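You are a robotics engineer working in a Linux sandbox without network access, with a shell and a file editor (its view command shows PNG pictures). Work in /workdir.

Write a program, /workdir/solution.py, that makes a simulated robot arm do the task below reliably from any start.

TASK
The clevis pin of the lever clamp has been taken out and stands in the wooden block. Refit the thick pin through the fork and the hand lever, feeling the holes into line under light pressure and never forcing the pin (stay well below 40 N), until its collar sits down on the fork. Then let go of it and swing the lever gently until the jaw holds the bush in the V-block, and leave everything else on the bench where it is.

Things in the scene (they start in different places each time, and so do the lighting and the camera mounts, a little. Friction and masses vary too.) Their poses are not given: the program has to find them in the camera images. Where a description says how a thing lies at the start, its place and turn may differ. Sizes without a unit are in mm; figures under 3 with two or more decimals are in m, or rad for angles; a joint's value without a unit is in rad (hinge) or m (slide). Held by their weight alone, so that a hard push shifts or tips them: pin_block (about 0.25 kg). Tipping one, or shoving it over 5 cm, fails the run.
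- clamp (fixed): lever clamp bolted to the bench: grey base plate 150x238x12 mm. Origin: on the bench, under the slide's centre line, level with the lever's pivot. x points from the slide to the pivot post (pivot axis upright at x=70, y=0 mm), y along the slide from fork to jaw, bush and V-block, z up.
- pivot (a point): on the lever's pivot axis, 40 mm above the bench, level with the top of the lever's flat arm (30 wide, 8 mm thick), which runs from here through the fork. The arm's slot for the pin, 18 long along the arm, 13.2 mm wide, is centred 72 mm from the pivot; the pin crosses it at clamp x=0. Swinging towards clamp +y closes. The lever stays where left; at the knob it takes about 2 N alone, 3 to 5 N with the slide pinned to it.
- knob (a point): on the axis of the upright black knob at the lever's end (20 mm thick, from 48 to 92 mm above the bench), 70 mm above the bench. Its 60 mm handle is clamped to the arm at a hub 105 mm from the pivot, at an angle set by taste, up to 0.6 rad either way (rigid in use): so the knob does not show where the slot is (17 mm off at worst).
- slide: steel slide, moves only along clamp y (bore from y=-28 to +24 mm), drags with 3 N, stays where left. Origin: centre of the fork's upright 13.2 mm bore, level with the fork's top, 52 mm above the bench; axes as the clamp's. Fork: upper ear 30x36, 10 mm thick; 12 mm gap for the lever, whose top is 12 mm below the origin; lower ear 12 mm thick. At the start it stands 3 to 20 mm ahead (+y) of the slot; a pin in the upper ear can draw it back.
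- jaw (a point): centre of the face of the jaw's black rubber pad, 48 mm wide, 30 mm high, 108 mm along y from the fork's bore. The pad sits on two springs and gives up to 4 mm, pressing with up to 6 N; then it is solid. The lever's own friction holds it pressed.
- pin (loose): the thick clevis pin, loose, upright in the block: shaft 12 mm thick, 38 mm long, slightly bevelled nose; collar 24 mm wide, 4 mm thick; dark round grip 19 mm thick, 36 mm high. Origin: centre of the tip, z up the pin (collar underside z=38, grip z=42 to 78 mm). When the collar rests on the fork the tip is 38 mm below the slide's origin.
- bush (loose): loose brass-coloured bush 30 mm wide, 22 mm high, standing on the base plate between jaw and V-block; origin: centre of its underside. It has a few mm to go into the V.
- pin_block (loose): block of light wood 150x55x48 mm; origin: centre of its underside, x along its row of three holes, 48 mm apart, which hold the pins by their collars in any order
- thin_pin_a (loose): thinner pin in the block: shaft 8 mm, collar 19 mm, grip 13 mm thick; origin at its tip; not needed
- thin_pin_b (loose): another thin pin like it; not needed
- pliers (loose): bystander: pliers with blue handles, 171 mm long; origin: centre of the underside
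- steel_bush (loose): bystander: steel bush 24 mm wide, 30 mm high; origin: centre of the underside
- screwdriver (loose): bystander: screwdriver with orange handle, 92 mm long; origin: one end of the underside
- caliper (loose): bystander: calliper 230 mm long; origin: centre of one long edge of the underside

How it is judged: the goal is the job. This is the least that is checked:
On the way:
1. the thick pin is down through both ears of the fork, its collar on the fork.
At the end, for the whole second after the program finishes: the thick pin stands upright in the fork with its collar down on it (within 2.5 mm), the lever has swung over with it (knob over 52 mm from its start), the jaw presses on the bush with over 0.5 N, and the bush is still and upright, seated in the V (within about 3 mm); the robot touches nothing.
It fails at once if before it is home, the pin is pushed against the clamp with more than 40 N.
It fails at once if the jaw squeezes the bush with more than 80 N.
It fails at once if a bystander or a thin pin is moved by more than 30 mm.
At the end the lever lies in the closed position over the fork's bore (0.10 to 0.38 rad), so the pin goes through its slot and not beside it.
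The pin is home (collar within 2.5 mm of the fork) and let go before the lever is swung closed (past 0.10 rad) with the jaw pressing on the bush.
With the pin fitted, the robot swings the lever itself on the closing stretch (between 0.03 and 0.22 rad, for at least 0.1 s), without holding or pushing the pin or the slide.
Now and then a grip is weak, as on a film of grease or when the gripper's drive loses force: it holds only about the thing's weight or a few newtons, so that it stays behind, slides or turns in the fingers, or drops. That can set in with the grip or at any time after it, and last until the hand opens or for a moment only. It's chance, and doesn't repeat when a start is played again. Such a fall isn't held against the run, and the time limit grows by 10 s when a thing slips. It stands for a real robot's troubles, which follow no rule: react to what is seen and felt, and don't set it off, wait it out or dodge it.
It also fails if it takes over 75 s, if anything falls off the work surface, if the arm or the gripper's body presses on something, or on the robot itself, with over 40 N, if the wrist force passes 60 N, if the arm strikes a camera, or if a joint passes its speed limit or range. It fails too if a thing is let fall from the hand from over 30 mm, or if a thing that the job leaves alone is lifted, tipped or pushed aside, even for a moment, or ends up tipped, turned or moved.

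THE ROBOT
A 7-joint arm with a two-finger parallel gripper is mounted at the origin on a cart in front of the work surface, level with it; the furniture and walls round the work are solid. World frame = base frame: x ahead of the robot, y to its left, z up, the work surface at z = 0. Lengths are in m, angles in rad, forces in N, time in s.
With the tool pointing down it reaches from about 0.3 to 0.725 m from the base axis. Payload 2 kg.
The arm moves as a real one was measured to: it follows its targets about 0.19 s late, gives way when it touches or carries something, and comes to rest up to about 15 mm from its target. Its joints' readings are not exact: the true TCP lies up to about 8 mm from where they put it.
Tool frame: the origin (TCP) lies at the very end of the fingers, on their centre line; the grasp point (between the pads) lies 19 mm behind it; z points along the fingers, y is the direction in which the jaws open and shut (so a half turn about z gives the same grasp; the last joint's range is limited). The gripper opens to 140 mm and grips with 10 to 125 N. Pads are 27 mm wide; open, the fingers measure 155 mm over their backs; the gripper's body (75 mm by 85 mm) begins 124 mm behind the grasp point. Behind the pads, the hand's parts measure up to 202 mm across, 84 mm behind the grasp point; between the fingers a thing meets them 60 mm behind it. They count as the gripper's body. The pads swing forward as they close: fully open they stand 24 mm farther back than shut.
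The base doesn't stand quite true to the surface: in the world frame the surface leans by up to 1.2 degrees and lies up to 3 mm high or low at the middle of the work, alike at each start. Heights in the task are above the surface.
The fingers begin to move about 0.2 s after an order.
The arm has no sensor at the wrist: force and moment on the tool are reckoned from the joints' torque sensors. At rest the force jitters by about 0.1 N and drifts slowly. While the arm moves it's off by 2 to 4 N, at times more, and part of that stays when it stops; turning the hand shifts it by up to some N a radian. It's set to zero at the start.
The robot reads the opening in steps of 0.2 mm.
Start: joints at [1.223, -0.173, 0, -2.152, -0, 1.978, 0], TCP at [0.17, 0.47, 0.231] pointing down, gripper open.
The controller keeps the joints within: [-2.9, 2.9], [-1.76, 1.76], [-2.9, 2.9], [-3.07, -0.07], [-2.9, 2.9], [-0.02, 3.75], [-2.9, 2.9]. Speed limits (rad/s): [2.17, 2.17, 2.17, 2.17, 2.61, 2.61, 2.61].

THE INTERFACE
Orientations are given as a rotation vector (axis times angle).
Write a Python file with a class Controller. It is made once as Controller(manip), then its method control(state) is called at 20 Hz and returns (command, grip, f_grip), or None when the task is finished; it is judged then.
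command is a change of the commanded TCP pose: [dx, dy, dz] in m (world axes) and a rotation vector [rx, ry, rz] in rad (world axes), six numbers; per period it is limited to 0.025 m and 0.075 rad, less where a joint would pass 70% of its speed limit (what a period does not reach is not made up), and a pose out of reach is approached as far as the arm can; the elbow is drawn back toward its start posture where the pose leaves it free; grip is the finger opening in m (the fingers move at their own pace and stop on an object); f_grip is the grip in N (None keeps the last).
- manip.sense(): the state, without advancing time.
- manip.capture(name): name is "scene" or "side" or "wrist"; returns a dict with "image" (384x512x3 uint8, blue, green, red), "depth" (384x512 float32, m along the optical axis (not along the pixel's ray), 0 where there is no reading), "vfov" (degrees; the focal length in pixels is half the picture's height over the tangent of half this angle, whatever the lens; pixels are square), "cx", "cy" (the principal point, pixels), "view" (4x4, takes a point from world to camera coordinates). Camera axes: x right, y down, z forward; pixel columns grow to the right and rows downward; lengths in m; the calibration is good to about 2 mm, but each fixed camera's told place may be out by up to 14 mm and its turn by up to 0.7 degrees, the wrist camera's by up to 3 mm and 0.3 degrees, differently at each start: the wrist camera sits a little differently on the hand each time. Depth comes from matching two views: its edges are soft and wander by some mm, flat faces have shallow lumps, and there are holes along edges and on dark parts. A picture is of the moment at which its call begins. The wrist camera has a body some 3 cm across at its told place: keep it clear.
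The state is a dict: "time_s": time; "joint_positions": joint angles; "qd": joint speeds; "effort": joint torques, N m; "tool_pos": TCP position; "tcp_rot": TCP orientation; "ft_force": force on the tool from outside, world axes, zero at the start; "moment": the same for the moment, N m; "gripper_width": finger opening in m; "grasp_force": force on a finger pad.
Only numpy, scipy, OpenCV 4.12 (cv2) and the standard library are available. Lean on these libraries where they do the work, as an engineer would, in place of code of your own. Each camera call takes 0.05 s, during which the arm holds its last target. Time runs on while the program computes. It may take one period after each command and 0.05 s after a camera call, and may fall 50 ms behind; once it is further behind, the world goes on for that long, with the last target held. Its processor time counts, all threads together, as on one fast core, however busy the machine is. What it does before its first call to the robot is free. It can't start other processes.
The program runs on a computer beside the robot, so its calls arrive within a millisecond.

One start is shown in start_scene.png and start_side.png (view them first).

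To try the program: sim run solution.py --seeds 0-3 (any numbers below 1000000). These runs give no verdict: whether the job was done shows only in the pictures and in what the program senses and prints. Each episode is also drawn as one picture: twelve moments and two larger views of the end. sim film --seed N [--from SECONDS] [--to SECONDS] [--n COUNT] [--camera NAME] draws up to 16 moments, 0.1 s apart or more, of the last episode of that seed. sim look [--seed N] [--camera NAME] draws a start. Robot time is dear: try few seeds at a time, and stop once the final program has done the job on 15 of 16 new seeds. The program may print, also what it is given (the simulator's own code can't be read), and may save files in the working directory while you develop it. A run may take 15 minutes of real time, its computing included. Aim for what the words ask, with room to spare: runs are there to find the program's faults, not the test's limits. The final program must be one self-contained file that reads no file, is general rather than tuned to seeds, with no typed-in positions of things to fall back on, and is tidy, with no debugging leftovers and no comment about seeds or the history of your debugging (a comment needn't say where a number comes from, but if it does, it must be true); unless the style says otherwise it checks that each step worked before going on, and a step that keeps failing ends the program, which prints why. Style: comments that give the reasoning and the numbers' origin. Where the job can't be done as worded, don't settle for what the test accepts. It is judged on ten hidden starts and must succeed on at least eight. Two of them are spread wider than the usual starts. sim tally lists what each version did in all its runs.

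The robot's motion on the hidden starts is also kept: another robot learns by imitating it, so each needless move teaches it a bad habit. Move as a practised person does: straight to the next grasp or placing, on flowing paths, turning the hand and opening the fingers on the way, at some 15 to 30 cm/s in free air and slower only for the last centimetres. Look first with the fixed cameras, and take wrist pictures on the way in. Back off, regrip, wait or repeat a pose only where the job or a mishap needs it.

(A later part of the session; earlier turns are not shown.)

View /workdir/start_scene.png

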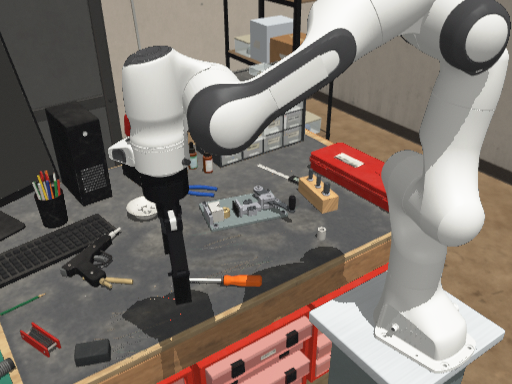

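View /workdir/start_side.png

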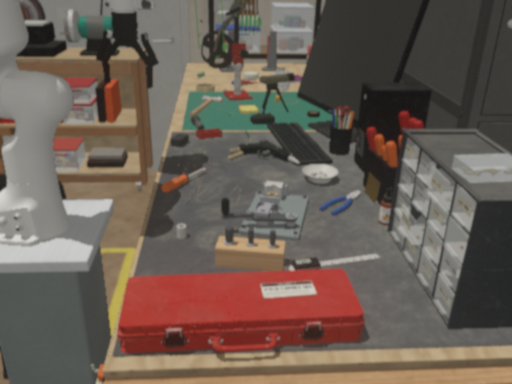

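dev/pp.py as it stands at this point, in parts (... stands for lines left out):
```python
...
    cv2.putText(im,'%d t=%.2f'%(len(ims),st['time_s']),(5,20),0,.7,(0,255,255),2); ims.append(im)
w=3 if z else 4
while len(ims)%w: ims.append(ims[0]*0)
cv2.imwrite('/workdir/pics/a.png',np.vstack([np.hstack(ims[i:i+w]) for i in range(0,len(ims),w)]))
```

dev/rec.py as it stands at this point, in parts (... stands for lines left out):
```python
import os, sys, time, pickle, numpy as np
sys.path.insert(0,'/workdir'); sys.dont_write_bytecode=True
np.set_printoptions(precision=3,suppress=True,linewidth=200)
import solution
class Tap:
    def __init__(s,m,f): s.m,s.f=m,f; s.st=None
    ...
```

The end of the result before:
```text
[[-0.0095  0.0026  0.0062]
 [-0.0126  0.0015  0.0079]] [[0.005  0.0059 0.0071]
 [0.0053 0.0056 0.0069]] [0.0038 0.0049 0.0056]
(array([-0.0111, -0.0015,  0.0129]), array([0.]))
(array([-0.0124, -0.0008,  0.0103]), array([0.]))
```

```bash
cd /workdir/dev; cat > ends.py <<'E'
from u import *
import sys
ims=[]
for f in sys.argv[1:]:
    im=cv2.imread(f); h,w=im.shape[:2]; c=cv2.resize(im[h-300:h-20,200:540],None,fx=1.5,fy=1.5,interpolation=cv2.INTER_CUBIC); c=cv2.convertScaleAbs(c,alpha=1.4)
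    cv2.putText(c,f.split('_')[-1][:-4],(5,25),0,.8,(0,255,255),2); ims.append(c)
while len(ims)%4: ims.append(ims[0]*0)
cv2.imwrite('/workdir/pics/a.png',np.vstack([np.hstack(ims[i:i+4]) for i in range(0,len(ims),4)]))
E
python3 ends.py ../pics/film_23_*
```

View /workdir/pics/a.png

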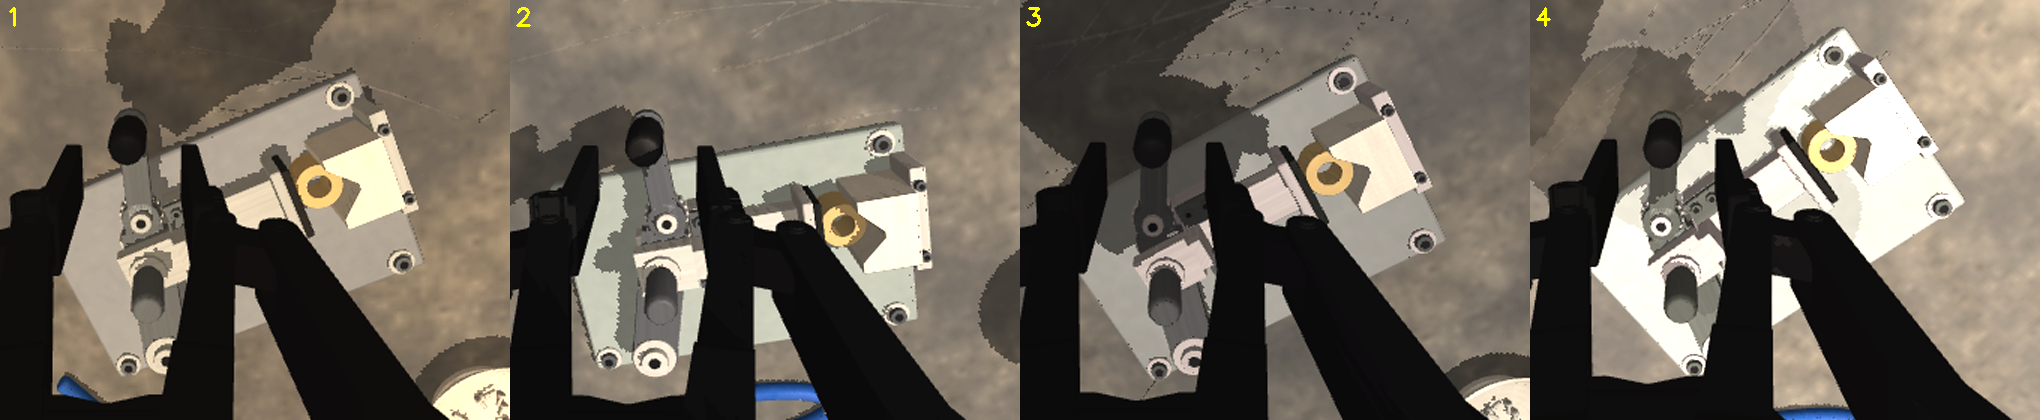

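```bash
cd /workdir; python3 - <<'E'
s=open('solution.py').read()
def rep(a,b):
    global s
    assert s.count(a)==1,a
    s=s.replace(a,b)
def between(a,b,new):
    global s
    i=s.index(a); j=s.index(b,i) if b else len(s)
    s=s[:i]+new+s[j:]
rep("from scipy.spatial.transform","from scipy.spatial import KDTree\nfrom scipy.spatial.transform")
rep("BLOCK_TOP, HOLE_PITCH = 48 * MM, 48 * MM\n","JAW_REACH, BUSH_RADIUS, BUSH_TOP = 108 * MM, 15 * MM, 34 * MM\nBLOCK_TOP, HOLE_PITCH = 48 * MM, 48 * MM\n")
rep("""FEEL_FORCE, SEAT_FORCE =""","""LOOK_LEVEL = 0.16  # of the fingertips when searching or turning the hand: a held pin clears everything
FEEL_FORCE, SEAT_FORCE =""")
rep("""    _, x, y, yaw = np.average(peak, 0, peak[:, 0] - peak[:, 0].max() * 0.9 + abs(peak[:, 0] - peak[:, 0].max() * 0.9) + 1e-9)
""","""    _, x, y, yaw = np.average(peak, 0, (peak[:, 0] - 0.9 * found[best][0]).clip(1e-9))
""")
rep("""# The held grip, seen""","""BUSH_OUTLINE = np.vstack([arc(7 * MM, BUSH_TOP), arc(BUSH_RADIUS, BUSH_TOP, True)])
# The held grip, seen""")
rep("GOOD_OUTLINE = 0.3\n","GOOD_OUTLINE = 0.3  # true outlines score from about 0.45 in shadow to 0.9 in light\n")
rep("""    def around(self""","""    def raised(self, height, stride=3):
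        \"\"\"A thinned cloud of what stands above this height.\"\"\"
        return self.points[::stride, ::stride][(self.valid & (self.height > height))[::stride, ::stride]]

    def around(self""")
rep("""    near &= abs(pic.in_hand[..., 1]) < 17 * MM if norm(to_local(pic.hand, pin[:3, 3])[:2]) < 10 * MM else pic.valid
""","""    near &= pic.valid | (abs(pic.in_hand[..., 1]) < 14 * MM)  # it may stand between the open fingers
""")
rep("near &= (pic.nearest > 0) & (pic.height >","near &= (pic.height >")
between("def see_held_pin","def lean",'''def see_lying_pin(pic, earlier):
    """Find a fallen pin among the things that earlier pictures saw through. Generator."""
    raised = pic.valid & (pic.height > 5 * MM) & (pic.height < 0.11)
    new = np.zeros(raised.shape, np.uint8)
    new[raised] = np.any([old.clearance(pic.points[raised]) > 5 * MM for old in earlier], 0)
    count, labels, stats, _ = cv2.connectedComponentsWithStats(cv2.morphologyEx(new, cv2.MORPH_OPEN, np.ones((3, 3))))
    best, most = None, 0
    for label in sorted(range(1, count), key=lambda k: -stats[k, cv2.CC_STAT_AREA])[:4]:
        points = pic.points[labels == label].astype(float)
        middle = points.mean(0)
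        along = np.linalg.svd(points - middle, full_matrices=False)[2][0]
        points = pic.points[raised & (norm(pic.points - np.float32(middle)) < 0.06)]
        # Either end may be the tip, and the blob may be the whole pin or mainly its thick grip.
        for axis in (along, -along):
            for level in (44 * MM, GRIP_MIDDLE):
                yield
                pin = frame(middle - level * axis - 6 * MM * pic.up, axis, pic.up)
                for catch in (8 * MM, 3 * MM):
                    pin, on_surface = fit_pin(points[pin_distance(pin, points) < catch], pin, [0, 1])
                print("lying", stats[label, 4], on_surface, grip_pixels(pic, pin), pin[:3, 3], pin[:3, 2])  #DBG
                # Side on, the pin covers four times the area of its top; ask for half of that.
                if on_surface > max(most, 2 * grip_pixels(pic, pin)):
                    best, most = pin, on_surface
    return best


def between_pads(hand, pin):
    """A pin's pose in the hand frame, squared up to the pads as they close."""
    axis = unit(pin[:3, 2] @ hand[:3, :3] * [1, 0, 1])
    middle = to_local(hand, to_world(pin, np.array([0, 0, GRIP_MIDDLE])))
    return frame(middle - GRIP_MIDDLE * axis, axis, np.cross([0, -1, 0], axis))


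def see_held_pin(pic, held):
    """The pin's pose in the hand frame, starting from the last known one; None if it is gone.

    Between flat pads it can only slide, and tilt about the jaw axis.
    """
    y = held[1, 3]
    strip = pic.in_hand[cv2.inRange(pic.in_hand, (-0.05, y - 6 * MM, -0.06), (0.05, y + 6 * MM, 0.04)) > 0]
    enough = 0.6 * grip_pixels(pic, pic.hand @ held)
    fit, count = fit_pin(strip[(strip[:, 2] < 8 * MM) | (pin_distance(held, strip) < 3 * MM)], held, [1])
    if count < enough:  # it has gone far: try again from lower down, and swung either way
        starts = [shifted(held, np.array([-45 * MM * turn, 0, slide, 0, -turn, 0]))
                  for slide, turn in ((15 * MM, 0), (25 * MM, 0), (5 * MM, 0.5), (5 * MM, -0.5))]
        fit, count = max((fit_pin(strip, start, [1]) for start in starts), key=lambda result: result[1])
        if count < enough:
            return None
    # Depth gives the tilt to about 0.04 rad only, so a small change is believed only if the
    # sharp colour edges agree.
    tilt = gap(held, fit)[3:]
    untilted = shifted(fit, np.r_[GRIP_MIDDLE * (fit[:3, 2] - held[:3, 2]), tilt])
    if lean(fit) > 0.25:  # the outline holds for a pin along the fingers
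        return fit
    sharper, score = fit_outline(pic, HELD_OUTLINE, pic.hand @ (untilted if norm(tilt) < 0.1 else fit), 2 * MM, overhang=0.1)
    if 0.04 < norm(tilt) < 0.1:
        tilted, tilted_score = fit_outline(pic, HELD_OUTLINE, pic.hand @ fit, 2 * MM, overhang=0.1)
        if tilted_score > score + 0.03:
            sharper, score = tilted, tilted_score
    return np.linalg.inv(pic.hand) @ sharper if score > GOOD_OUTLINE else fit


''')
between("def see_knob","class Clamp","")
rep('''self.knob - self.pivot))

''','''self.knob - self.pivot))

    def move_slide(self, y):
        self.slide = shifted(self.slide, y * self.slide[:3, 1])
        self.pivot, self.knob = self.pivot - [0, y], self.knob - [0, y]

    def see_lever(self, pic):
        """Update the lever from the knob's top, which runs on a circle round the pivot."""
        pivot = pic.foot_of(self.point(self.pivot))
        foot, height = pic.around(pic.foot_of(self.point(self.knob)), 60 * MM)
        top = foot[(abs(height - KNOB_TOP) < 5 * MM) & (abs(norm(foot - pivot) - norm(self.knob - self.pivot)) < 14 * MM)]
        if len(top) > 25:
            knob = pic.above(np.median(top, 0), FORK_TOP)
            self.swing, self.knob = self.knob_swing(knob), to_local(self.slide, knob)[:2]

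    def jaw_holds_bush(self, pic):
        """False if the bush is seen off the V's centre line or clear of the jaw; else True."""
        touching = self.slot + [0, JAW_REACH + BUSH_RADIUS]
        bush, score = fit_outline(pic, BUSH_OUTLINE, pic.standing(pic.foot_of(self.point(touching))), 8 * MM)
        x, play = to_local(self.slide, bush[:3, 3])[:2] - touching
        print("bush %.2f" % score, x, play, self.swing)  #DBG
        return score < GOOD_OUTLINE or (abs(x) < 5 * MM and play < 0)

''')
rep('''    """The TCP's Jacobian and the joint-space inertia, damping and stiffness."""''','''    """The TCP's Jacobian and the joint-space inertia, damping and stiffness."""''')
between("def arm_model","    def jacobian",'''def link_poses(joints):
    poses = [np.eye(4)]
    for (a, d, sin), q in zip(LINKS, joints):
        cos, c, s = 1 - abs(sin), np.cos(q), np.sin(q)
        poses.append(poses[-1] @ [[c, -s, 0, a], [s * cos, c * cos, -sin, -d * sin], [s * sin, c * sin, cos, d * cos], [0, 0, 0, 1]])
    return np.array(poses[1:])


def arm_model(joints):
    """The TCP's pose and Jacobian, and the joint-space inertia, damping and stiffness."""
    links = link_poses(joints)
    axes, origins = links[:, :3, 2], links[:, :3, 3]
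    tcp = shifted(links[6], TOOL_LENGTH * axes[6])

''')
rep("flange = jacobian(origins[6] + 0.107 * axes[6])","flange = jacobian(origins[6] + FLANGE_LENGTH * axes[6])")
rep('''    return jacobian(tcp), inertia, damper, spring
''','''    return tcp, jacobian(tcp[:3, 3]), inertia, damper, spring


def within_reach(joints, goal):
    """Whether the arm can move straight to goal and stay 0.2 rad inside its joint limits."""
    for _ in range(30):
        tcp, jacobian, *_ = arm_model(joints)
        way = gap(goal, tcp)
        if norm(way) < 1 * MM:
            return True
        joints = joints + np.linalg.pinv(jacobian) @ way / max(1, norm(way[:3]) / 0.04, norm(way[3:]) / 0.2)
        if np.any(joints < JOINT_LOW + 0.2) or np.any(joints > JOINT_HIGH - 0.2):
            return False
    return False


def hand_is_clear(hand, obstacles):
    """Whether the hand, opened to OPEN, is clear of a point cloud (but for a few stray points)."""
    p = to_local(hand, obstacles) / MM
    return sum(np.sum(np.all((p > low) & (p < high), 1)) for low, high in HAND_BOXES) < 4
''')
rep("# The arm hangs on","""FLANGE_LENGTH, TOOL_LENGTH = 0.107, 0.351  # from the last joint
JOINT_LOW = np.array([-2.9, -1.76, -2.9, -3.07, -2.9, -0.02, -2.9])
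JOINT_HIGH = np.array([2.9, 1.76, 2.9, -0.07, 2.9, 3.75, 2.9])
# Generous boxes in the tool frame (mm): fingers, their linkage, body and wrist, camera.
HAND_BOXES = [((-15, -35, -45), (15, 35, 0)), ((-25, -85, -145), (25, 85, -45)),
              ((-60, -60, -400), (60, 60, -140)), ((-115, -45, -255), (-50, 35, -195))]
# The arm hangs on""")
rep("jacobian, inertia, damper, spring = arm_model(self.joints, self.position)","_, jacobian, inertia, damper, spring = arm_model(self.joints)")
rep("""        self.force = np.zeros(3)
        self.update""","""        self.force = np.zeros(3)
        self.skew = np.zeros(6)  # takes the reported hand pose to the true one: see correct_tilt
        self.update""")
rep("""        self.pose = shifted(np.eye(4), np.r_[state["tool_pos"], state["tcp_rot"]])
""","""        self.reported = shifted(np.eye(4), np.r_[state["tool_pos"], state["tcp_rot"]])
        self.pose = shifted(self.reported, self.skew)
""")
rep('''    def left(self''','''    def correct_tilt(self, seen_up, true_up):
        """Offsets in the joint readings tilt the hand's frame by some 0.02 rad against the
        directions in which it really travels; that would be a millimetre over the pin's length."""
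        self.skew = np.r_[0, 0, 0, np.cross(seen_up, true_up)]
        self.pose, self.goal, self.sent = (shifted(pose, self.skew) for pose in (self.pose, self.goal, self.sent))

    def left(self''')
between("class Controller:",None,'''class Controller:
    ATTEMPTS = 5

    def __init__(self, manip):
        self.manip, self.state = manip, manip.sense()
        self.arm = Arm(self.state)
        self.opening, self.squeeze = WIDE_OPEN, PIN_GRIP
        self.clamp = None
        self.yaw = 0.0              # of the hand, from taking the pin to taking the knob
        self.stood = None           # the pin's pose where it last stood by itself
        self.held = None            # the pin's pose in the hand frame while it is gripped
        self.no_load = np.zeros(3)  # the force reading just before contact
        self.fixed_views, self.first_views = [], []  # the bench before anything was moved
        self.steps = self.job()

    def control(self, state):
        self.state = state
        self.arm.update(state)
        try:
            next(self.steps)
        except StopIteration:
            return None
        except Failure as why:
            print("Stopped:", why)
            return None
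        return self.arm.command(), self.opening, self.squeeze

    def job(self):
        yield from self.find_the_work()
        for attempt in range(self.ATTEMPTS):
            try:
                if attempt:
                    yield from self.recover()
                yield from self.grasp()
                yield from self.fit_pin()
                yield from self.let_go_of_pin()
                break
            except Mishap as why:
                print(f"At {self.arm.time:.1f} s: {why}")
        else:
            raise Failure(f"the pin is not fitted after {self.ATTEMPTS} attempts")
        yield from self.close_lever()

    # Small helpers.

    def look(self, shot=None):
        shot, arm = shot or self.manip.capture("wrist"), self.arm
        return Picture({**shot, "view": shot["view"] @ arm.reported @ np.linalg.inv(arm.pose)}, arm.pose)

    def think(self, work):
        """Run a vision generator in slices short enough to keep the arm moving meanwhile."""
        try:
            while True:
                yield
                end = time.process_time() + 0.03
                while time.process_time() < end:
                    next(work)
        except StopIteration as done:
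            return done.value

    def until(self, condition, patience=6.0):
        """Carry on until condition() holds, and say whether it did. Notices a lost pin."""
        end = self.arm.time + patience
        while not condition():
            if self.arm.time > end:
                return False
            yield
            if self.held is not None and self.state["gripper_width"] < LEAST_WIDTH:
                self.held = None
                raise Mishap("the pin has left the fingers")
        return True

    def nearly_there(self, seconds=0.0):
        yield from self.until(lambda: self.arm.time_left() <= seconds)

    def open_hand(self):
        self.held, self.opening = None, OPEN
        self.arm.relax()
        yield from self.until(lambda: self.state["gripper_width"] > 35 * MM, 1.5)
        self.arm.settling = np.ones(3)

    def close_hand(self, force, tolerance):
        """Close on arrival, and say whether something as thick as the pin's grip or the knob is held."""
        arm = self.arm
        # The fingers take 0.2 s to start, so they are ordered as the arm is arriving.
        yield from self.until(lambda: arm.time_left() < 0.05 and norm((arm.position - arm.goal[:3, 3])[:2]) < tolerance, 2.5)
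        self.opening, self.squeeze = 0.0, force
        yield from self.until(lambda: self.state["grasp_force"] > force / 3 or self.state["gripper_width"] < 5 * MM, 1.5)
        return LEAST_WIDTH < self.state["gripper_width"] < 26 * MM

    def hand_down(self, point, up):
        return frame(point, -up, heading(self.yaw))

    def holding_pin_at(self, tip, up, yaw=None):
        """The hand pose that holds the pin upright with its tip at this point."""
        return frame(tip, up, heading(self.yaw if yaw is None else yaw)) @ np.linalg.inv(self.held)

    def tip(self, site=None, hand=None):
        """The held pin's tip in a site's frame (the slide's by default), for the actual or a given hand pose."""
        pin = (self.arm.pose if hand is None else hand) @ self.held
        return to_local(self.clamp.slide if site is None else site, pin[:3, 3])

    def in_fork(self, tip):
        """Whether a tip (in the slide's frame) is down in the fork, wherever that has been drawn to."""
        return abs(tip[0]) < 5 * MM and -30 * MM < tip[1] < 8 * MM and -42 * MM < tip[2] < -3 * MM

    def check_grip(self, pic):
        """Follow the pin if it has moved in the fingers, and return how far its tip went."""
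        held = see_held_pin(pic, self.held)
        if held is None:
            raise Mishap("the pin is not to be seen in the fingers")
        moved = norm((held - self.held)[:3, 3])
        if moved > 0.7 * MM:  # less is noise
            print("%.2f MOVED" % self.arm.time, held[:3, 3] / MM, held[0, 2])  #DBG
            self.held = held
        return moved

    # Finding clamp and pin, on the way to the block.

    def find_the_work(self):
        arm = self.arm
        fixed = self.fixed_views = [Picture(self.manip.capture(name)) for name in ("scene", "side")]
        centre, reach = np.array([0.51, 0.0]), np.array([0.22, 0.45])  # all that the arm reaches ahead of it
        clamp_score, origin, yaw = yield from self.think(place_plan(
            CLAMP_PLAN, Picture.metal, fixed, centre, reach, np.arange(-np.pi, np.pi, 0.13), 8 * MM))
        block_score, block, row = yield from self.think(place_plan(
            BLOCK_PLAN, Picture.wood, fixed, centre, reach, np.arange(-np.pi / 2, np.pi / 2, 0.13), 8 * MM))
        print("coarse", clamp_score, origin, yaw, block_score, block, row)  #DBG
        if min(clamp_score, block_score) < 0.05:
            raise Failure("the fixed cameras do not show the clamp and the pin block")
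        self.set_yaw(yaw, origin)
        hover = np.mean([pic.above(block, KNOB_TOP + 45 * MM) for pic in fixed], 0)
        up = unit(fixed[0].up + fixed[1].up)
        way = unit(block - arm.position[:2])
        arm.go(self.hand_down(hover, up))

        # The clamp is measured in passing, through the wide-open fingers.
        yield from self.until(lambda: (origin - arm.position[:2]) @ way < 0.01 or arm.time_left() < 0.5)
        shot = self.manip.capture("wrist")
        arm.correct_tilt(self.look(shot).up, up)
        self.first_views.append(self.look(shot))
        self.clamp = yield from self.think(survey_clamp(self.first_views[-1], origin, yaw))
        if self.clamp is None:
            yield from self.survey_from_above(fixed[0].above(origin, 0), up, yaw)
        print("clamp", self.clamp.slide[:3, 3], self.clamp.slot, self.clamp.knob, arm.skew[3:])  #DBG
        # With the camera's side of the hand towards the knob, the open fingers can later slide
        # straight from pin to knob, and the pin is drawn back mostly along the stiff jaw axis.
        self.set_yaw(bearing(self.clamp.point(self.clamp.slot) - self.clamp.point(self.clamp.knob)), origin)
        arm.go(self.hand_down(hover, up), least=0.8)

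        for distance in (0.09, 0.04, 0.005):
            yield from self.until(lambda: norm((arm.position - hover)[:2]) < distance, 3.0)
            self.first_views.append(self.look())
            self.stood = yield from self.think(see_thick_pin(self.first_views[-1], block, row))
            if self.stood is not None:
                return
        raise Failure("no thick pin is to be seen in the block")

    def set_yaw(self, yaw, place):
        """Of the two like grasps, take the first unless the last joint would come near its limit."""
        self.yaw = yaw if abs(wrap(yaw - bearing(place))) < 2.0 else yaw + np.pi

    def survey_from_above(self, place, up, yaw):
        self.arm.halt()
        for height, spread in ((LOOK_LEVEL, 0.3), (LOOK_LEVEL + 0.05, 0.6)):
            self.arm.go(self.hand_down(place + height * up, up))
            yield from self.nearly_there()
            self.first_views.append(self.look())
            self.clamp = yield from self.think(survey_clamp(self.first_views[-1], place[:2], yaw, 0.06, spread))
            if self.clamp is not None:
                return
        raise Failure("the clamp's pivot, hub and knob cannot be made out")

    # Taking the pin and fitting it.

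    def grasp(self):
        """Take the standing pin by its grip, from above."""
        arm, pin, up = self.arm, self.stood, self.stood[:3, 2]
        self.opening = OPEN
        if norm(to_local(pin, arm.position)[:2]) > 8 * MM or to_local(pin, arm.position)[2] > PIN_LENGTH + 25 * MM:
            arm.go(self.hand_down(pin[:3, 3] + (PIN_LENGTH + 22 * MM) * up, up), least=0.7)
            yield from self.nearly_there(0.35)
            arm.go(self.hand_down(pin[:3, 3] + GRASP_LEVEL * up, up), least=0.95)
            yield from self.until(lambda: to_local(pin, arm.position)[2] < PIN_LENGTH + 17 * MM, 1.5)
        pic = self.look()
        pin = see_standing_pin(pic, pin)
        if pin is None:
            raise Mishap("the pin is not where it was seen")
        self.stood = pin
        # Well centred, the closing fingers shove neither pin nor block.
        off_centre = jaw_centre(pic, self.state["gripper_width"]) * arm.goal[:3, 1]
        print("pin", pin[:3, 3], pic.height_of(pin[:3, 3]), off_centre)  #DBG
        arm.go(self.hand_down(pin[:3, 3] + GRASP_LEVEL * pic.up - off_centre, pic.up))
        yield from self.take(pin)

    def take(self, pin):
        if not (yield from self.close_hand(PIN_GRIP, 1.5 * MM)):
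            raise Mishap("the fingers did not close on the thick pin")
        self.held = see_held_pin(self.look(), between_pads(self.arm.pose, pin))
        if self.held is None:
            raise Mishap("the pin is not to be seen in the fingers")
        print("%.2f held" % self.arm.time, self.held[:3, 3] / MM, self.held[0, 2], to_local(self.arm.pose, pin[:3, 3]) / MM)  #DBG

    def fit_pin(self):
        clamp, entered = self.clamp, False
        if self.in_fork(self.tip()):  # gripped anew: go on from there, unless it is beside the lever
            clamp.move_slide(self.tip()[1])
            entered = self.tip()[2] > -LEVER_DEPTH - 3 * MM or abs(clamp.slot[1]) < 8 * MM
        if entered:
            self.no_load = self.arm.force.copy()
            self.arm.go(self.holding_pin_at(to_world(clamp.slide, self.tip()), clamp.up))
        for _ in range(2):
            if not entered:
                yield from self.carry_to_fork()
                entered = yield from self.enter_upper_ear()
        if not entered:
            raise Mishap("the pin does not find the fork's bore")
        yield from self.feel_for_slot()
        yield from self.seat_pin()

    def carry_to_fork(self):
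        arm, clamp = self.arm, self.clamp
        start = self.tip()[2]
        arm.settling = np.ones(3)
        arm.go(shifted(arm.pose, (CARRY_LEVEL - FORK_TOP - start) * clamp.up), least=1.0)
        # A weak grip shows in the first centimetre, while the pin can still be put back.
        yield from self.until(lambda: self.tip()[2] > start + 6 * MM, 2.0)
        if self.check_grip(self.look()) > 2.5 * MM:
            raise Mishap("the pin slips as it is lifted")
        # The sweep to the fork starts so gently that the shaft is out of its hole before it tells.
        yield from self.until(lambda: self.tip()[2] > min(start + 28 * MM, 20 * MM), 2.0)
        arm.go(self.holding_pin_at(clamp.point([0, 0], CARRY_LEVEL - FORK_TOP - 5 * MM), clamp.up))
        # Two looks on the way in. The second is as low as it can be before the pin hides the bore.
        yield from self.until(lambda: norm(self.tip()[:2]) < 50 * MM and self.tip()[2] > 44 * MM)
        self.aim_at_bore(6 * MM, 0.9)
        yield from self.until(lambda: self.tip()[2] < 40 * MM and arm.time_left() < 0.75)
        self.aim_at_bore(2.5 * MM, 0.4)
        yield from self.until(lambda: arm.time_left() < 0.35 and norm(self.tip()[:2]) < 3 * MM, 2.5)

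    def aim_at_bore(self, reach, seconds):
        pic, clamp = self.look(), self.clamp
        self.check_grip(pic)
        # Less than 10 mm of the grip left between the pads, or a bad lean, will not bear the fitting.
        if self.held[2, 3] > PIN_LENGTH - 10 * MM or lean(self.held) > 0.25:
            raise Mishap("the pin has slipped too far in the fingers")
        guess = frame(pic.above(pic.foot_of(clamp.slide[:3, 3]), FORK_TOP), pic.up, clamp.slide[:3, 0])
        found, score = fit_outline(pic, FORK_OUTLINE, guess, reach, overhang=12 * MM)
        print("%.2f bore %.2f" % (self.arm.time, score), found[:3, 3] / MM, self.tip() / MM)  #DBG
        clamp.slide = found if score > GOOD_OUTLINE else guess
        self.arm.go(self.holding_pin_at(clamp.point([0, 0], 17 * MM), clamp.up), least=seconds)

    def feel(self, aim, force, arrived, patience, floor=None, stop_on_stall=False, site=None):
        """Steer the tip to aim(t) while pressing down with a set force, though not below `floor`.

        Where aim gives None, the hand gives way sideways to whatever guides the pin.
        Returns whether arrived(tip) came true, before a stall or the end of patience.
        """
        arm, start = self.arm, self.arm.time
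        axes = (self.clamp.slide if site is None else site)[:3, :3]
        depths, next_look = deque(maxlen=6), arm.time + 0.5

        def step():
            nonlocal next_look
            # The tip's place is reckoned from the hand's, so make sure of the grip now and then,
            # and before believing in success.
            if arm.time > next_look or (arm.time > start and arrived(self.tip(site))):
                next_look = arm.time + 0.6
                self.check_grip(self.look())
                if self.in_fork(self.tip()) and norm(np.cross((arm.pose @ self.held)[:3, 2], axes[:, 2])) > 0.08:
                    raise Mishap("the pin has tilted in the fork")
            tip, planned, target = self.tip(site), self.tip(site, arm.goal), aim(arm.time - start)
            in_the_air = tip[2] > 4 * MM and tip[2] - self.tip(site, arm.expected)[2] < 2 * MM
            if in_the_air:  # the reading's offset depends on how the arm moves: tare on the way
                self.no_load += 0.25 * (arm.force - self.no_load)
            load = (arm.force - self.no_load) @ axes[:, 2]
            arm.settling = np.array([target is not None] * 2 + [in_the_air], float)
            sideways = 6 * ((tip[:2] if target is None else target) - planned[:2])
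            # 3 mm/s per newton: about 2 cm/s in free air, and stable against the arm's ~1 N/mm.
            down = 3 * MM * (force - load)
            if floor is not None:
                down = min(down, 6 * (planned[2] - floor))
            arm.glide = capped(np.r_[axes @ np.r_[sideways, -down], 0, 0, 0], 0.035, 1)
            depths.append(to_local(self.clamp.slide, arm.position)[2])
            stalled = len(depths) == depths.maxlen and depths[0] - depths[-1] < 0.4 * MM and load > 0.6 * force
            return arrived(tip) or (stop_on_stall and stalled)

        yield from self.until(step, patience)
        print("%.2f feel" % arm.time, self.tip(site) / MM, arm.force - self.no_load, arrived(self.tip(site)))  #DBG
        return arrived(self.tip(site))

    def enter_upper_ear(self):
        def inside(tip):
            return tip[2] < -5.5 * MM  # past the bevel, which was felt to be about 4 mm long

        def straight(t):
            return np.zeros(2) if self.tip()[2] > -2 * MM else None

        self.no_load = self.arm.force.copy()
        if (yield from self.feel(straight, FEEL_FORCE, inside, 3.5, stop_on_stall=True)):
            return True
        if not (yield from self.feel(spiral, FEEL_FORCE, inside, 4.5)):
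            return False
        self.clamp.slide = shifted(self.clamp.slide, self.clamp.slide[:3, :2] @ self.tip()[:2])
        return True

    def feel_for_slot(self):
        """Draw the slide back with the pin, then let the pin find the lever's slot."""
        def through(tip):
            return tip[2] < -LEVER_DEPTH - 5.5 * MM

        def sweep(t):
            return slot + [0, np.interp(t, [0, 0.8, 2.2, 4.0, 6.0], [0, -4, 4, -7, 6]) * MM]

        slot = self.clamp.slot
        # The tip stays above the lever until it is nearly over the slot: from far ahead it could
        # drop beside the lever instead.
        yield from self.feel(lambda t: slot, FEEL_FORCE, lambda tip: abs(tip[1] - slot[1]) < 5 * MM, 3.0, floor=-8 * MM)
        if not ((yield from self.feel(lambda t: slot, FEEL_FORCE, through, 2.5, stop_on_stall=True))
                or (yield from self.feel(sweep, FEEL_FORCE, through, 6.0))):
            raise Mishap("the pin does not find the lever's slot")

    def seat_pin(self):
        def home(tip):
            return tip[2] < 3 * MM - SHAFT_LENGTH

        def seated(_):
            return (self.arm.force - self.no_load) @ self.clamp.up > 4

        centre = self.tip()[:2]
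        if not ((yield from self.feel(lambda t: None, SEAT_FORCE, home, 3.0, stop_on_stall=True))
                or (yield from self.feel(lambda t: centre + spiral(t), SEAT_FORCE, home, 3.0))):
            raise Mishap("the pin sticks short of home")
        yield from self.feel(lambda t: None, FEEL_FORCE, seated, 0.8)

    def let_go_of_pin(self):
        """Open the hand, and see that the pin is home and in the slot."""
        clamp, pin = self.clamp, self.arm.pose @ self.held
        yield from self.open_hand()
        pic = self.look()
        pin = see_standing_pin(pic, pin)
        clamp.see_lever(pic)
        print("home", None if pin is None else (pic.height_of(pin[:3, 3]) + SHAFT_LENGTH - FORK_TOP, to_local(clamp.slide, pin[:3, 3]) / MM), clamp.slot / MM)  #DBG
        if pin is None or pic.height_of(pin[:3, 3]) + SHAFT_LENGTH - FORK_TOP > 2 * MM:
            raise Mishap("the pin's collar is not down on the fork")
        if abs(to_local(clamp.slide, pin[:3, 3])[1] - clamp.slot[1]) > 8 * MM:  # beside the lever it is 21 mm
            raise Mishap("the pin stands beside the lever")

    # Closing the clamp.

    def close_lever(self):
        arm, clamp = self.arm, self.clamp
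        for _ in range(3):
            # 16 mm above the fork the fingertips clear the hub and hold the knob's upper half.
            arm.go(frame(clamp.point(clamp.knob, 16 * MM), -clamp.up, arm.pose[:3, 0]), speed=0.2)
            solid = (yield from self.close_hand(KNOB_GRIP, 3 * MM)) and (yield from self.swing_lever())
            yield from self.open_hand()
            arm.go(shifted(arm.goal, 45 * MM * clamp.up), speed=0.2)
            yield from self.nearly_there(-DELAY)
            pic = self.look()
            clamp.see_lever(pic)
            if solid and clamp.swing > 0.1 and clamp.jaw_holds_bush(pic):
                return
            print(f"At {arm.time:.1f} s: the jaw does not hold the bush")
        raise Failure("the lever does not close")

    def swing_lever(self):
        """Swing the knob round the pivot until the jaw is felt to be solid; say whether it was."""
        arm, clamp = self.arm, self.clamp
        pivot, start, swings = clamp.point(clamp.pivot), arm.time, deque(maxlen=4)
        arm.settling = np.zeros(3)
        self.no_load = arm.force.copy()

        def solid():
            swings.append(clamp.knob_swing(arm.position))
            if swings[-1] < 0.06:  # tare on the running friction; the jaw cannot be pressing yet
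                self.no_load += 0.25 * (arm.force - self.no_load)
            # 10 cm/s at the knob, slowing to 3 before the jaw arrives. The hand turns with the
            # lever, so the knob does not twist between the pads.
            rate = np.interp(swings[-1], [0, 0.1], [0.6, 0.19]) * min(1, (arm.time - start) / 0.3)
            arm.glide = rate * np.r_[np.cross(arm.goal[:3, 3] - pivot, clamp.up), -clamp.up]
            push = (self.no_load - arm.force) @ unit(np.cross(arm.position - pivot, clamp.up))
            if swings[-1] > .2: print("%.3f/%.1f" % (swings[-1], push), end=" ")  #DBG
            # The lever gears up 2.3 to 1, so the pad's 6 N is under 3 N here; 7 N with the knob
            # all but still is the solid jaw. 13 N, or as much lag as some 20 N makes, ends the
            # swing in any case, with the jaw far below its 80 N.
            return ((push > 7 and swings[-1] - swings[0] < 0.008) or push > 13
                    or clamp.knob_swing(arm.expected[:3, 3]) - swings[-1] > 0.11)

        felt = yield from self.until(solid, 5.0)
        knob = to_local(clamp.slide, arm.position)[:2]
        clamp.swing, clamp.knob = swings[-1], knob
        return felt

    # After a mishap.

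    def recover(self):
        """End with the pin standing somewhere (self.stood) and the open hand over it."""
        arm, clamp = self.arm, self.clamp
        arm.halt()
        yield from self.until(lambda: norm(arm.gliding[:3]) < 0.005, 1.0)
        if self.held is not None:
            self.held = see_held_pin(self.look(), self.held)
        if self.held is not None and not self.in_fork(self.tip()):
            tip = self.tip(self.stood)
            if norm(tip[:2]) > 4 * MM or tip[2] > SHAFT_LENGTH + 10 * MM:
                yield from self.stand_on_bench()
            elif tip[2] > 3 * MM:
                yield from self.lower_onto(self.stood)
        in_fork = clamp.point([0, to_local(clamp.slide, arm.position)[1].clip(-25 * MM, 0)], -SHAFT_LENGTH)
        yield from self.open_hand()
        # Mostly it still stands between or just under the fingers.
        places = [self.stood, frame(in_fork, clamp.up, heading(0))]
        if self.see_pin_at(self.look(), [p for p in places if norm(to_local(p, arm.position)[:2]) < 8 * MM]):
            return
        lost_at = arm.position
        for centre in (lost_at, (lost_at + clamp.point([0, 0])) / 2 + [0.07, 0, 0], self.stood[:3, 3] - [0.05, 0, 0]):
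            pic = yield from self.look_from_above(centre)
            if self.see_pin_at(pic, places):
                return
            pin = yield from self.think(see_lying_pin(pic, self.first_views))
            if pin is not None:
                yield from self.pick_up_lying(pic, pin)
                yield from self.stand_on_bench()
                yield from self.open_hand()
                if self.see_pin_at((yield from self.look_from_above(self.stood[:3, 3])), [self.stood]):
                    return
                raise Mishap("the pin has toppled")
        raise Failure("the dropped pin cannot be found")

    def see_pin_at(self, pic, places):
        for place in places:
            pin = see_standing_pin(pic, place)
            if pin is not None:
                self.stood = pin
                self.clamp.see_lever(pic)
                return True
        return False

    def at_look_level(self, point):
        return point + (LOOK_LEVEL - self.first_views[0].height_of(point)) * self.clamp.up

    def rise(self):
        """Back out along the fingers if they are low, then go up; returns as soon as it is safe to go on."""
        arm = self.arm
        arm.settling = np.ones(3)
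        if self.first_views[0].height_of(arm.position) < LOOK_LEVEL - 0.03:
            if self.held is None:
                arm.go(shifted(arm.pose, -45 * MM * arm.pose[:3, 2]))
                yield from self.nearly_there(0.25)
            arm.go(frame(self.at_look_level(arm.goal[:3, 3]), arm.goal[:3, 2], arm.goal[:3, 0]))
            yield from self.nearly_there(0.3)

    def look_from_above(self, point):
        yield from self.rise()
        self.opening = WIDE_OPEN
        self.arm.go(self.hand_down(self.at_look_level(point), self.clamp.up))
        yield from self.until(lambda: self.arm.time_left() < 0 and self.state["gripper_width"] > 0.13)
        return self.look()

    def first_possible(self, hands, obstacles, what):
        """The first hand pose that is clear and within reach. Generator."""
        # The fixed cameras add the tall furniture, which a leaning wrist could meet.
        obstacles = np.vstack([obstacles, *(pic.raised(0.11) for pic in self.fixed_views)])
        for hand in hands:
            yield
            if hand_is_clear(hand, obstacles) and within_reach(self.arm.joints, hand):
                return hand
        raise Failure(f"there is no room to {what}")

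    def pick_up_lying(self, pic, pin):
        """Grip a fallen pin with the hand leaning over its grip end, so that it can be stood up
        by leaning the hand the other way."""
        arm, axis = self.arm, pin[:3, 2]
        across = unit(np.cross(axis, pic.up))

        def grasp_pose(pin, slant, side):
            """The hand at `slant` to the pin, its pads' lowest corner 7 mm below the pin's axis."""
            z = Rotation.from_rotvec(slant * across).apply(-axis)
            depth = (7 * MM - 13.5 * MM * abs(np.cos(slant))) / np.sin(slant)
            return frame(to_world(pin, np.array([0, 0, GRIP_MIDDLE - 5 * MM])) + depth * z, z, np.cross(side * across, z))

        obstacles = pic.raised(4 * MM, 2)
        options = [(slant, side) for slant in (0.85, 1.05, 1.2) for side in (1, -1)]
        hands = [grasp_pose(pin, *option) for option in options]
        hands.sort(key=lambda hand: norm(gap(hand, arm.pose)[3:]) > 2.0)
        hand = yield from self.think(self.first_possible(hands, obstacles[pin_distance(pin, obstacles) > 7 * MM], "grip the fallen pin"))
        grasp = np.linalg.inv(pin) @ hand
        before = shifted(hand, -60 * MM * hand[:3, 2])
        arm.go(frame(self.at_look_level(before[:3, 3]), hand[:3, 2], hand[:3, 0]))
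        self.opening = OPEN
        yield from self.nearly_there(0.4)
        arm.go(before)
        yield from self.nearly_there(0.1)
        # Seen again from the leaning hand, in which the joint readings err differently.
        pic = self.look()
        points = pic.points[pic.valid & (pic.height > 4 * MM)]
        points = points[pin_distance(pin, points) < 10 * MM]
        pin, count = fit_pin(points, pin, [0, 1])
        print("lying again", count, grip_pixels(pic, pin), gap(pin @ grasp, hand))  #DBG
        if count < 0.8 * grip_pixels(pic, pin):
            raise Mishap("the fallen pin has rolled away")
        arm.go(shifted(hand, (pin @ grasp - hand)[:3, 3] - jaw_centre(pic, OPEN) * hand[:3, 1]), speed=0.1)
        yield from self.take(pin)

    def stand_on_bench(self):
        """Stand the held pin on its flat nose at the nearest free spot, to grip it anew from above."""
        arm, view = self.arm, self.first_views[0]
        yield from self.rise()
        self.check_grip(self.look())
        things = np.vstack([pic.raised(5 * MM) for pic in self.first_views])
        seen = np.vstack([pic.raised(-3 * MM, 6) for pic in self.first_views])
        spots = arm.position[:2] + np.mgrid[-8:9, -8:9].reshape(2, -1).T * 0.02
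        room, unseen = (KDTree(cloud[:, :2]).query(spots)[0] for cloud in (things, seen))
        spots = spots[(room > 45 * MM) & (unseen < 8 * MM) & (abs(norm(spots) - 0.52) < 0.12)]
        hands = [self.holding_pin_at(view.above(spot, 0), view.up, self.yaw + turn)
                 for spot in spots for turn in np.arange(8) * np.pi / 4]
        # Least moving first; every turn must also be made good before the pin is gripped again.
        upright = self.hand_down(arm.position, view.up)
        hands.sort(key=lambda hand: norm(gap(hand, arm.pose) * np.repeat([10, 1], 3)) + norm(gap(hand, upright)[3:]))
        hand = yield from self.think(self.first_possible(hands, things, "stand the pin"))
        site = hand @ self.held
        arm.go(shifted(hand, CARRY_LEVEL * view.up))
        yield from self.nearly_there(0.4)
        arm.go(shifted(hand, 40 * MM * view.up))
        yield from self.nearly_there(0.3)
        pic = self.look()
        self.check_grip(pic)
        self.stood = frame(pic.above(site[:2, 3], 0), pic.up, site[:3, 0])
        arm.go(self.holding_pin_at(self.stood[:3, 3] + 15 * MM * pic.up, pic.up, bearing(site[:3, 0])), least=0.6)
        yield from self.nearly_there(0.2)
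        yield from self.lower_onto(self.stood)

    def lower_onto(self, site):
        self.no_load = self.arm.force.copy()
        yield from self.feel(lambda t: np.zeros(2), 5.0, lambda tip: False, 4.0, stop_on_stall=True, site=site)
''')
rep('''# ------------------------------------------------------------------------------------- the job
''','''# ------------------------------------------------------------------------------------- the job

def spiral(t):
    """A search of about one turn a second, its turns closer than the holes' 1.2 mm of play."""
    return (1 + t) * MM * heading(6 * t)[:2]

''')
open('solution.py','w').write(s)
E
python3 -c "import solution" && sim run dev/rec.py --seeds 5-8
```

```text
seed 5: ran (17.33 s, 0.08 s of it while the program computed)
  peaks (forces smoothed over 0.04 s; joint_speed as a share of its limit): {'wrist_N': 10.01, 'joint_speed': 0.33}
  printed:
    /workdir/data/run_225894_b011.pkl
    coarse 0.35071394 [0.537 0.076] -0.10489574926268447 1.0407417 [ 0.515 -0.121] 0.36768790537866264
    survey 0.74 0.74 0.73 0.48 [0.545 0.069] -0.16319241384620622 -0.006 -0.3649999999999999 -0.32385756490895 [0.07  0.004] 0.1046074283473199 178
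    clamp [0.542 0.062 0.056] [ 0.   -0.02] [-0.07  -0.076] [ 0.018  0.008 -0.   ]
    hole 0.42 1.02 [-0.003  0.001]
    hole 0.44 1.02 [ 0.002 -0.003]
    hole 0.81 0.45 [0.002 0.001]
    pin [ 0.559 -0.113  0.014] 0.009833248404267737 [-0.001  0.002  0.   ]
    5.48 held [-0.038 -1.597 46.163] 0.0027516505046391664 [-1.05  -1.828 46.45 ]
    6.93 bore 0.80 [541.29   63.444  56.255] [ 10.395 -41.433  52.487]
    7.43 bore 0.75 [541.229  64.005  56.094] [-0.395  0.191 38.13 ]
    9.08 feel [ 0.918  0.522 -6.23 ] [0.712 0.513 1.489] True
    9.73 feel [  0.88  -16.462  -9.281] [2.427 3.336 0.314] True
    10.53 feel [  0.727 -20.066 -18.573] [ 2.453  4.15  -0.053] True
    11.28 feel [  0.884 -19.752 -35.443] [2.182 2.848 0.388] True
    11.53 feel [  1.218 -19.501 -38.493] [0.746 3.698 4.429] True
    home (np.float64(-3.801231175692976e-05), array([  1.159, -18.988, -38.266])) [  0.    -20.043]
    0.200/1.0 0.211/1.4 0.221/2.2 0.229/3.1 0.236/4.2 0.241/4.6 0.245/4.8 0.247/6.4 0.248/7.4 bush 0.00 7.296713182953281e-05 0.00010762040026551789 0.2381575788829139
seed 6: ran (16.88 s, 0.08 s of it while the program computed)
  peaks (forces smoothed over 0.04 s; joint_speed as a share of its limit): {'wrist_N': 11.82, 'joint_speed': 0.45}
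  printed:
    /workdir/data/run_225895_c100.pkl
    coarse 0.5303546 [0.55  0.082] -0.021592653589795674 0.85662955 [ 0.574 -0.19 ] -0.12395646783372373
    survey 0.99 0.83 0.85 0.81 [0.542 0.068] -0.08053258550994098 -0.007 -0.2599999999999998 -0.25730696970946554 [0.07  0.007] 0.10569486414166959 185
    clamp [0.539 0.06  0.06 ] [ 0.    -0.011] [-0.093 -0.023] [ 0.019  0.004 -0.   ]
    hole 0.41 0.98 [0.004 0.004]
    hole 0.41 1.03 [ 0.002 -0.003]
    hole 0.88 0.42 [0.002 0.   ]
    pin [ 0.612 -0.207  0.017] 0.010057280299575219 [-0.     0.002  0.   ]
    5.03 held [ 0.492 -1.652 46.321] 0.00021342602465091362 [-0.602 -1.87  46.121]
    6.88 bore 0.85 [539.153  60.396  59.867] [ 15.827 -42.516  50.781]
    7.38 bore 0.68 [539.078  60.833  59.786] [-0.988 -0.154 38.509]
    8.93 feel [ 0.478  0.55  -5.665] [0.154 0.375 1.032] True
    9.38 feel [ 0.787 -6.93  -9.961] [ 1.864  0.436 -1.966] True
    10.08 feel [  0.73  -10.691 -17.931] [0.975 3.82  0.202] True
    10.78 feel [  0.844 -10.334 -35.13 ] [-1.594  1.595  1.236] True
    10.98 feel [  0.986 -10.224 -38.787] [-2.661  0.533  5.204] True
    home (np.float64(-7.427494277456592e-05), array([  1.027, -10.138, -38.425])) [  0.    -10.537]
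    0.206/1.9 0.220/1.7 0.231/2.2 0.240/2.1 0.245/2.1 0.251/2.1 0.258/2.4 0.268/2.4 0.277/3.0 0.280/4.3 0.280/5.2 0.280/6.5 0.282/8.1 bush 0.43 -0.0009281153950234498 -0.006693467499780836 0.275207845897674
seed 7: ran (16.55 s)
  peaks (forces smoothed over 0.04 s; joint_speed as a share of its limit): {'wrist_N': 11.11, 'joint_speed': 0.31}
  printed:
    /workdir/data/run_225895_3582.pkl
    coarse 0.48661262 [0.51  0.134] -0.15159265358979557 1.0869726 [ 0.538 -0.15 ] -0.2044459143037834
    survey 0.83 0.80 0.64 0.39 [0.535 0.134] -0.15718008504128772 -0.007 -0.22999999999999976 -0.16892136449055037 [0.07  0.004] 0.10312123250509828 140
    clamp [0.532 0.124 0.057] [ 0.    -0.008] [-0.095 -0.004] [ 0.015  0.014 -0.   ]
    hole 0.92 0.51 [-0.001  0.001]
    hole 0.48 1.01 [0.002 0.002]
    hole 0.49 0.93 [0.003 0.002]
    pin [ 0.506 -0.151  0.015] 0.009912220407878949 [ 0.  0. -0.]
    4.90 held [ 0.579 -0.118 46.006] 4.320391582164956e-05 [-0.665  0.215 46.387]
    6.75 bore 0.77 [530.793 124.197  57.109] [  3.482 -46.829  50.871]
    7.25 bore 0.70 [530.751 124.475  57.079] [ 0.315  0.222 39.212]
    8.70 feel [ 0.5    0.739 -6.084] [-0.021 -2.233  0.216] True
    9.05 feel [ 1.285 -2.736 -9.792] [ 0.351  3.718 -1.241] True
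    9.75 feel [  0.87   -6.765 -17.872] [-0.691  2.712  1.633] True
    10.55 feel [  0.996  -6.291 -35.775] [-0.033  2.648 -0.553] True
    10.70 feel [  1.625  -6.098 -38.144] [-0.052  1.659  4.007] True
    home (np.float64(0.00022763345577866273), array([  1.27 ,  -6.118, -37.81 ])) [ 0.    -6.624]
    0.210/1.7 0.223/1.7 0.235/1.8 0.243/2.1 0.250/2.5 0.257/2.9 0.265/2.9 0.274/3.1 0.283/3.5 0.290/4.1 0.297/3.5 0.302/3.9 0.304/4.6 0.305/6.6 0.308/8.7 bush 0.39 -0.0001943417729612725 -0.007330489631870829 0.2969247437431476
seed 8: ran (17.6 s)
  peaks (forces smoothed over 0.04 s; joint_speed as a share of its limit): {'wrist_N': 12.26, 'joint_speed': 0.33}
  printed:
    /workdir/data/run_225895_f735.pkl
    coarse 0.48505992 [0.52  0.118] 0.23840734641020409 1.4797915 [ 0.566 -0.106] -0.2836522374993142
    survey 1.00 0.81 0.78 0.62 [0.518 0.117] 0.13663905632806841 -0.007 -0.3049999999999998 -0.27733134365632767 [0.07  0.007] 0.10509642640064863 173
    clamp [0.519 0.108 0.059] [ 0.    -0.013] [-0.077 -0.061] [ 0.006  0.004 -0.   ]
    hole 0.76 0.50 [ 0.002 -0.   ]
    hole 0.40 0.80 [0.005 0.002]
    hole 0.00 0.00 [0. 0.]
    pin [ 0.521 -0.09   0.016] 0.009811184345204149 [-0.  0.  0.]
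    4.80 held [ 0.982 -0.059 46.732] 0.0011952711730555212 [-0.941 -0.495 46.569]
    6.35 bore 0.77 [517.8   110.827  58.524] [ -7.532 -48.437  52.822]
    6.85 bore 0.78 [517.639 111.141  58.824] [ 0.646 -1.084 37.435]
    8.40 feel [ 1.191 -0.537 -1.179] [-0.875 -1.692  4.835] False
    8.85 feel [ 0.509  1.34  -6.366] [0.08  0.925 0.326] True
    9.50 feel [ 0.636 -9.498 -8.534] [-1.036  5.198 -1.313] True
    10.20 feel [  0.823 -10.031 -13.227] [-1.665  5.161  5.762] False
    10.85 feel [  0.23  -15.119 -17.511] [1.665 5.399 0.752] True
    11.60 feel [  0.339 -14.186 -35.318] [ 0.795  5.594 -1.223] True
    11.80 feel [  0.734 -13.932 -39.092] [-1.513  4.871  5.374] True
    home (np.float64(-0.0004087687175595017), array([  0.611, -13.191, -38.951])) [  0.    -14.633]
    0.200/0.9 0.210/0.8 0.218/1.1 0.222/2.0 0.224/3.2 0.224/4.5 0.227/5.6 0.230/6.2 0.232/7.4 bush 0.44 -0.0023336272683398547 -0.0074071520549405245 0.2107348839014213
seed 5 drawn, picture: /workdir/pics/film_27_5.png
seed 6 drawn, picture: /workdir/pics/film_27_6.png
seed 7 drawn, picture: /workdir/pics/film_27_7.png
seed 8 drawn, picture: /workdir/pics/film_27_8.png
4 run
```

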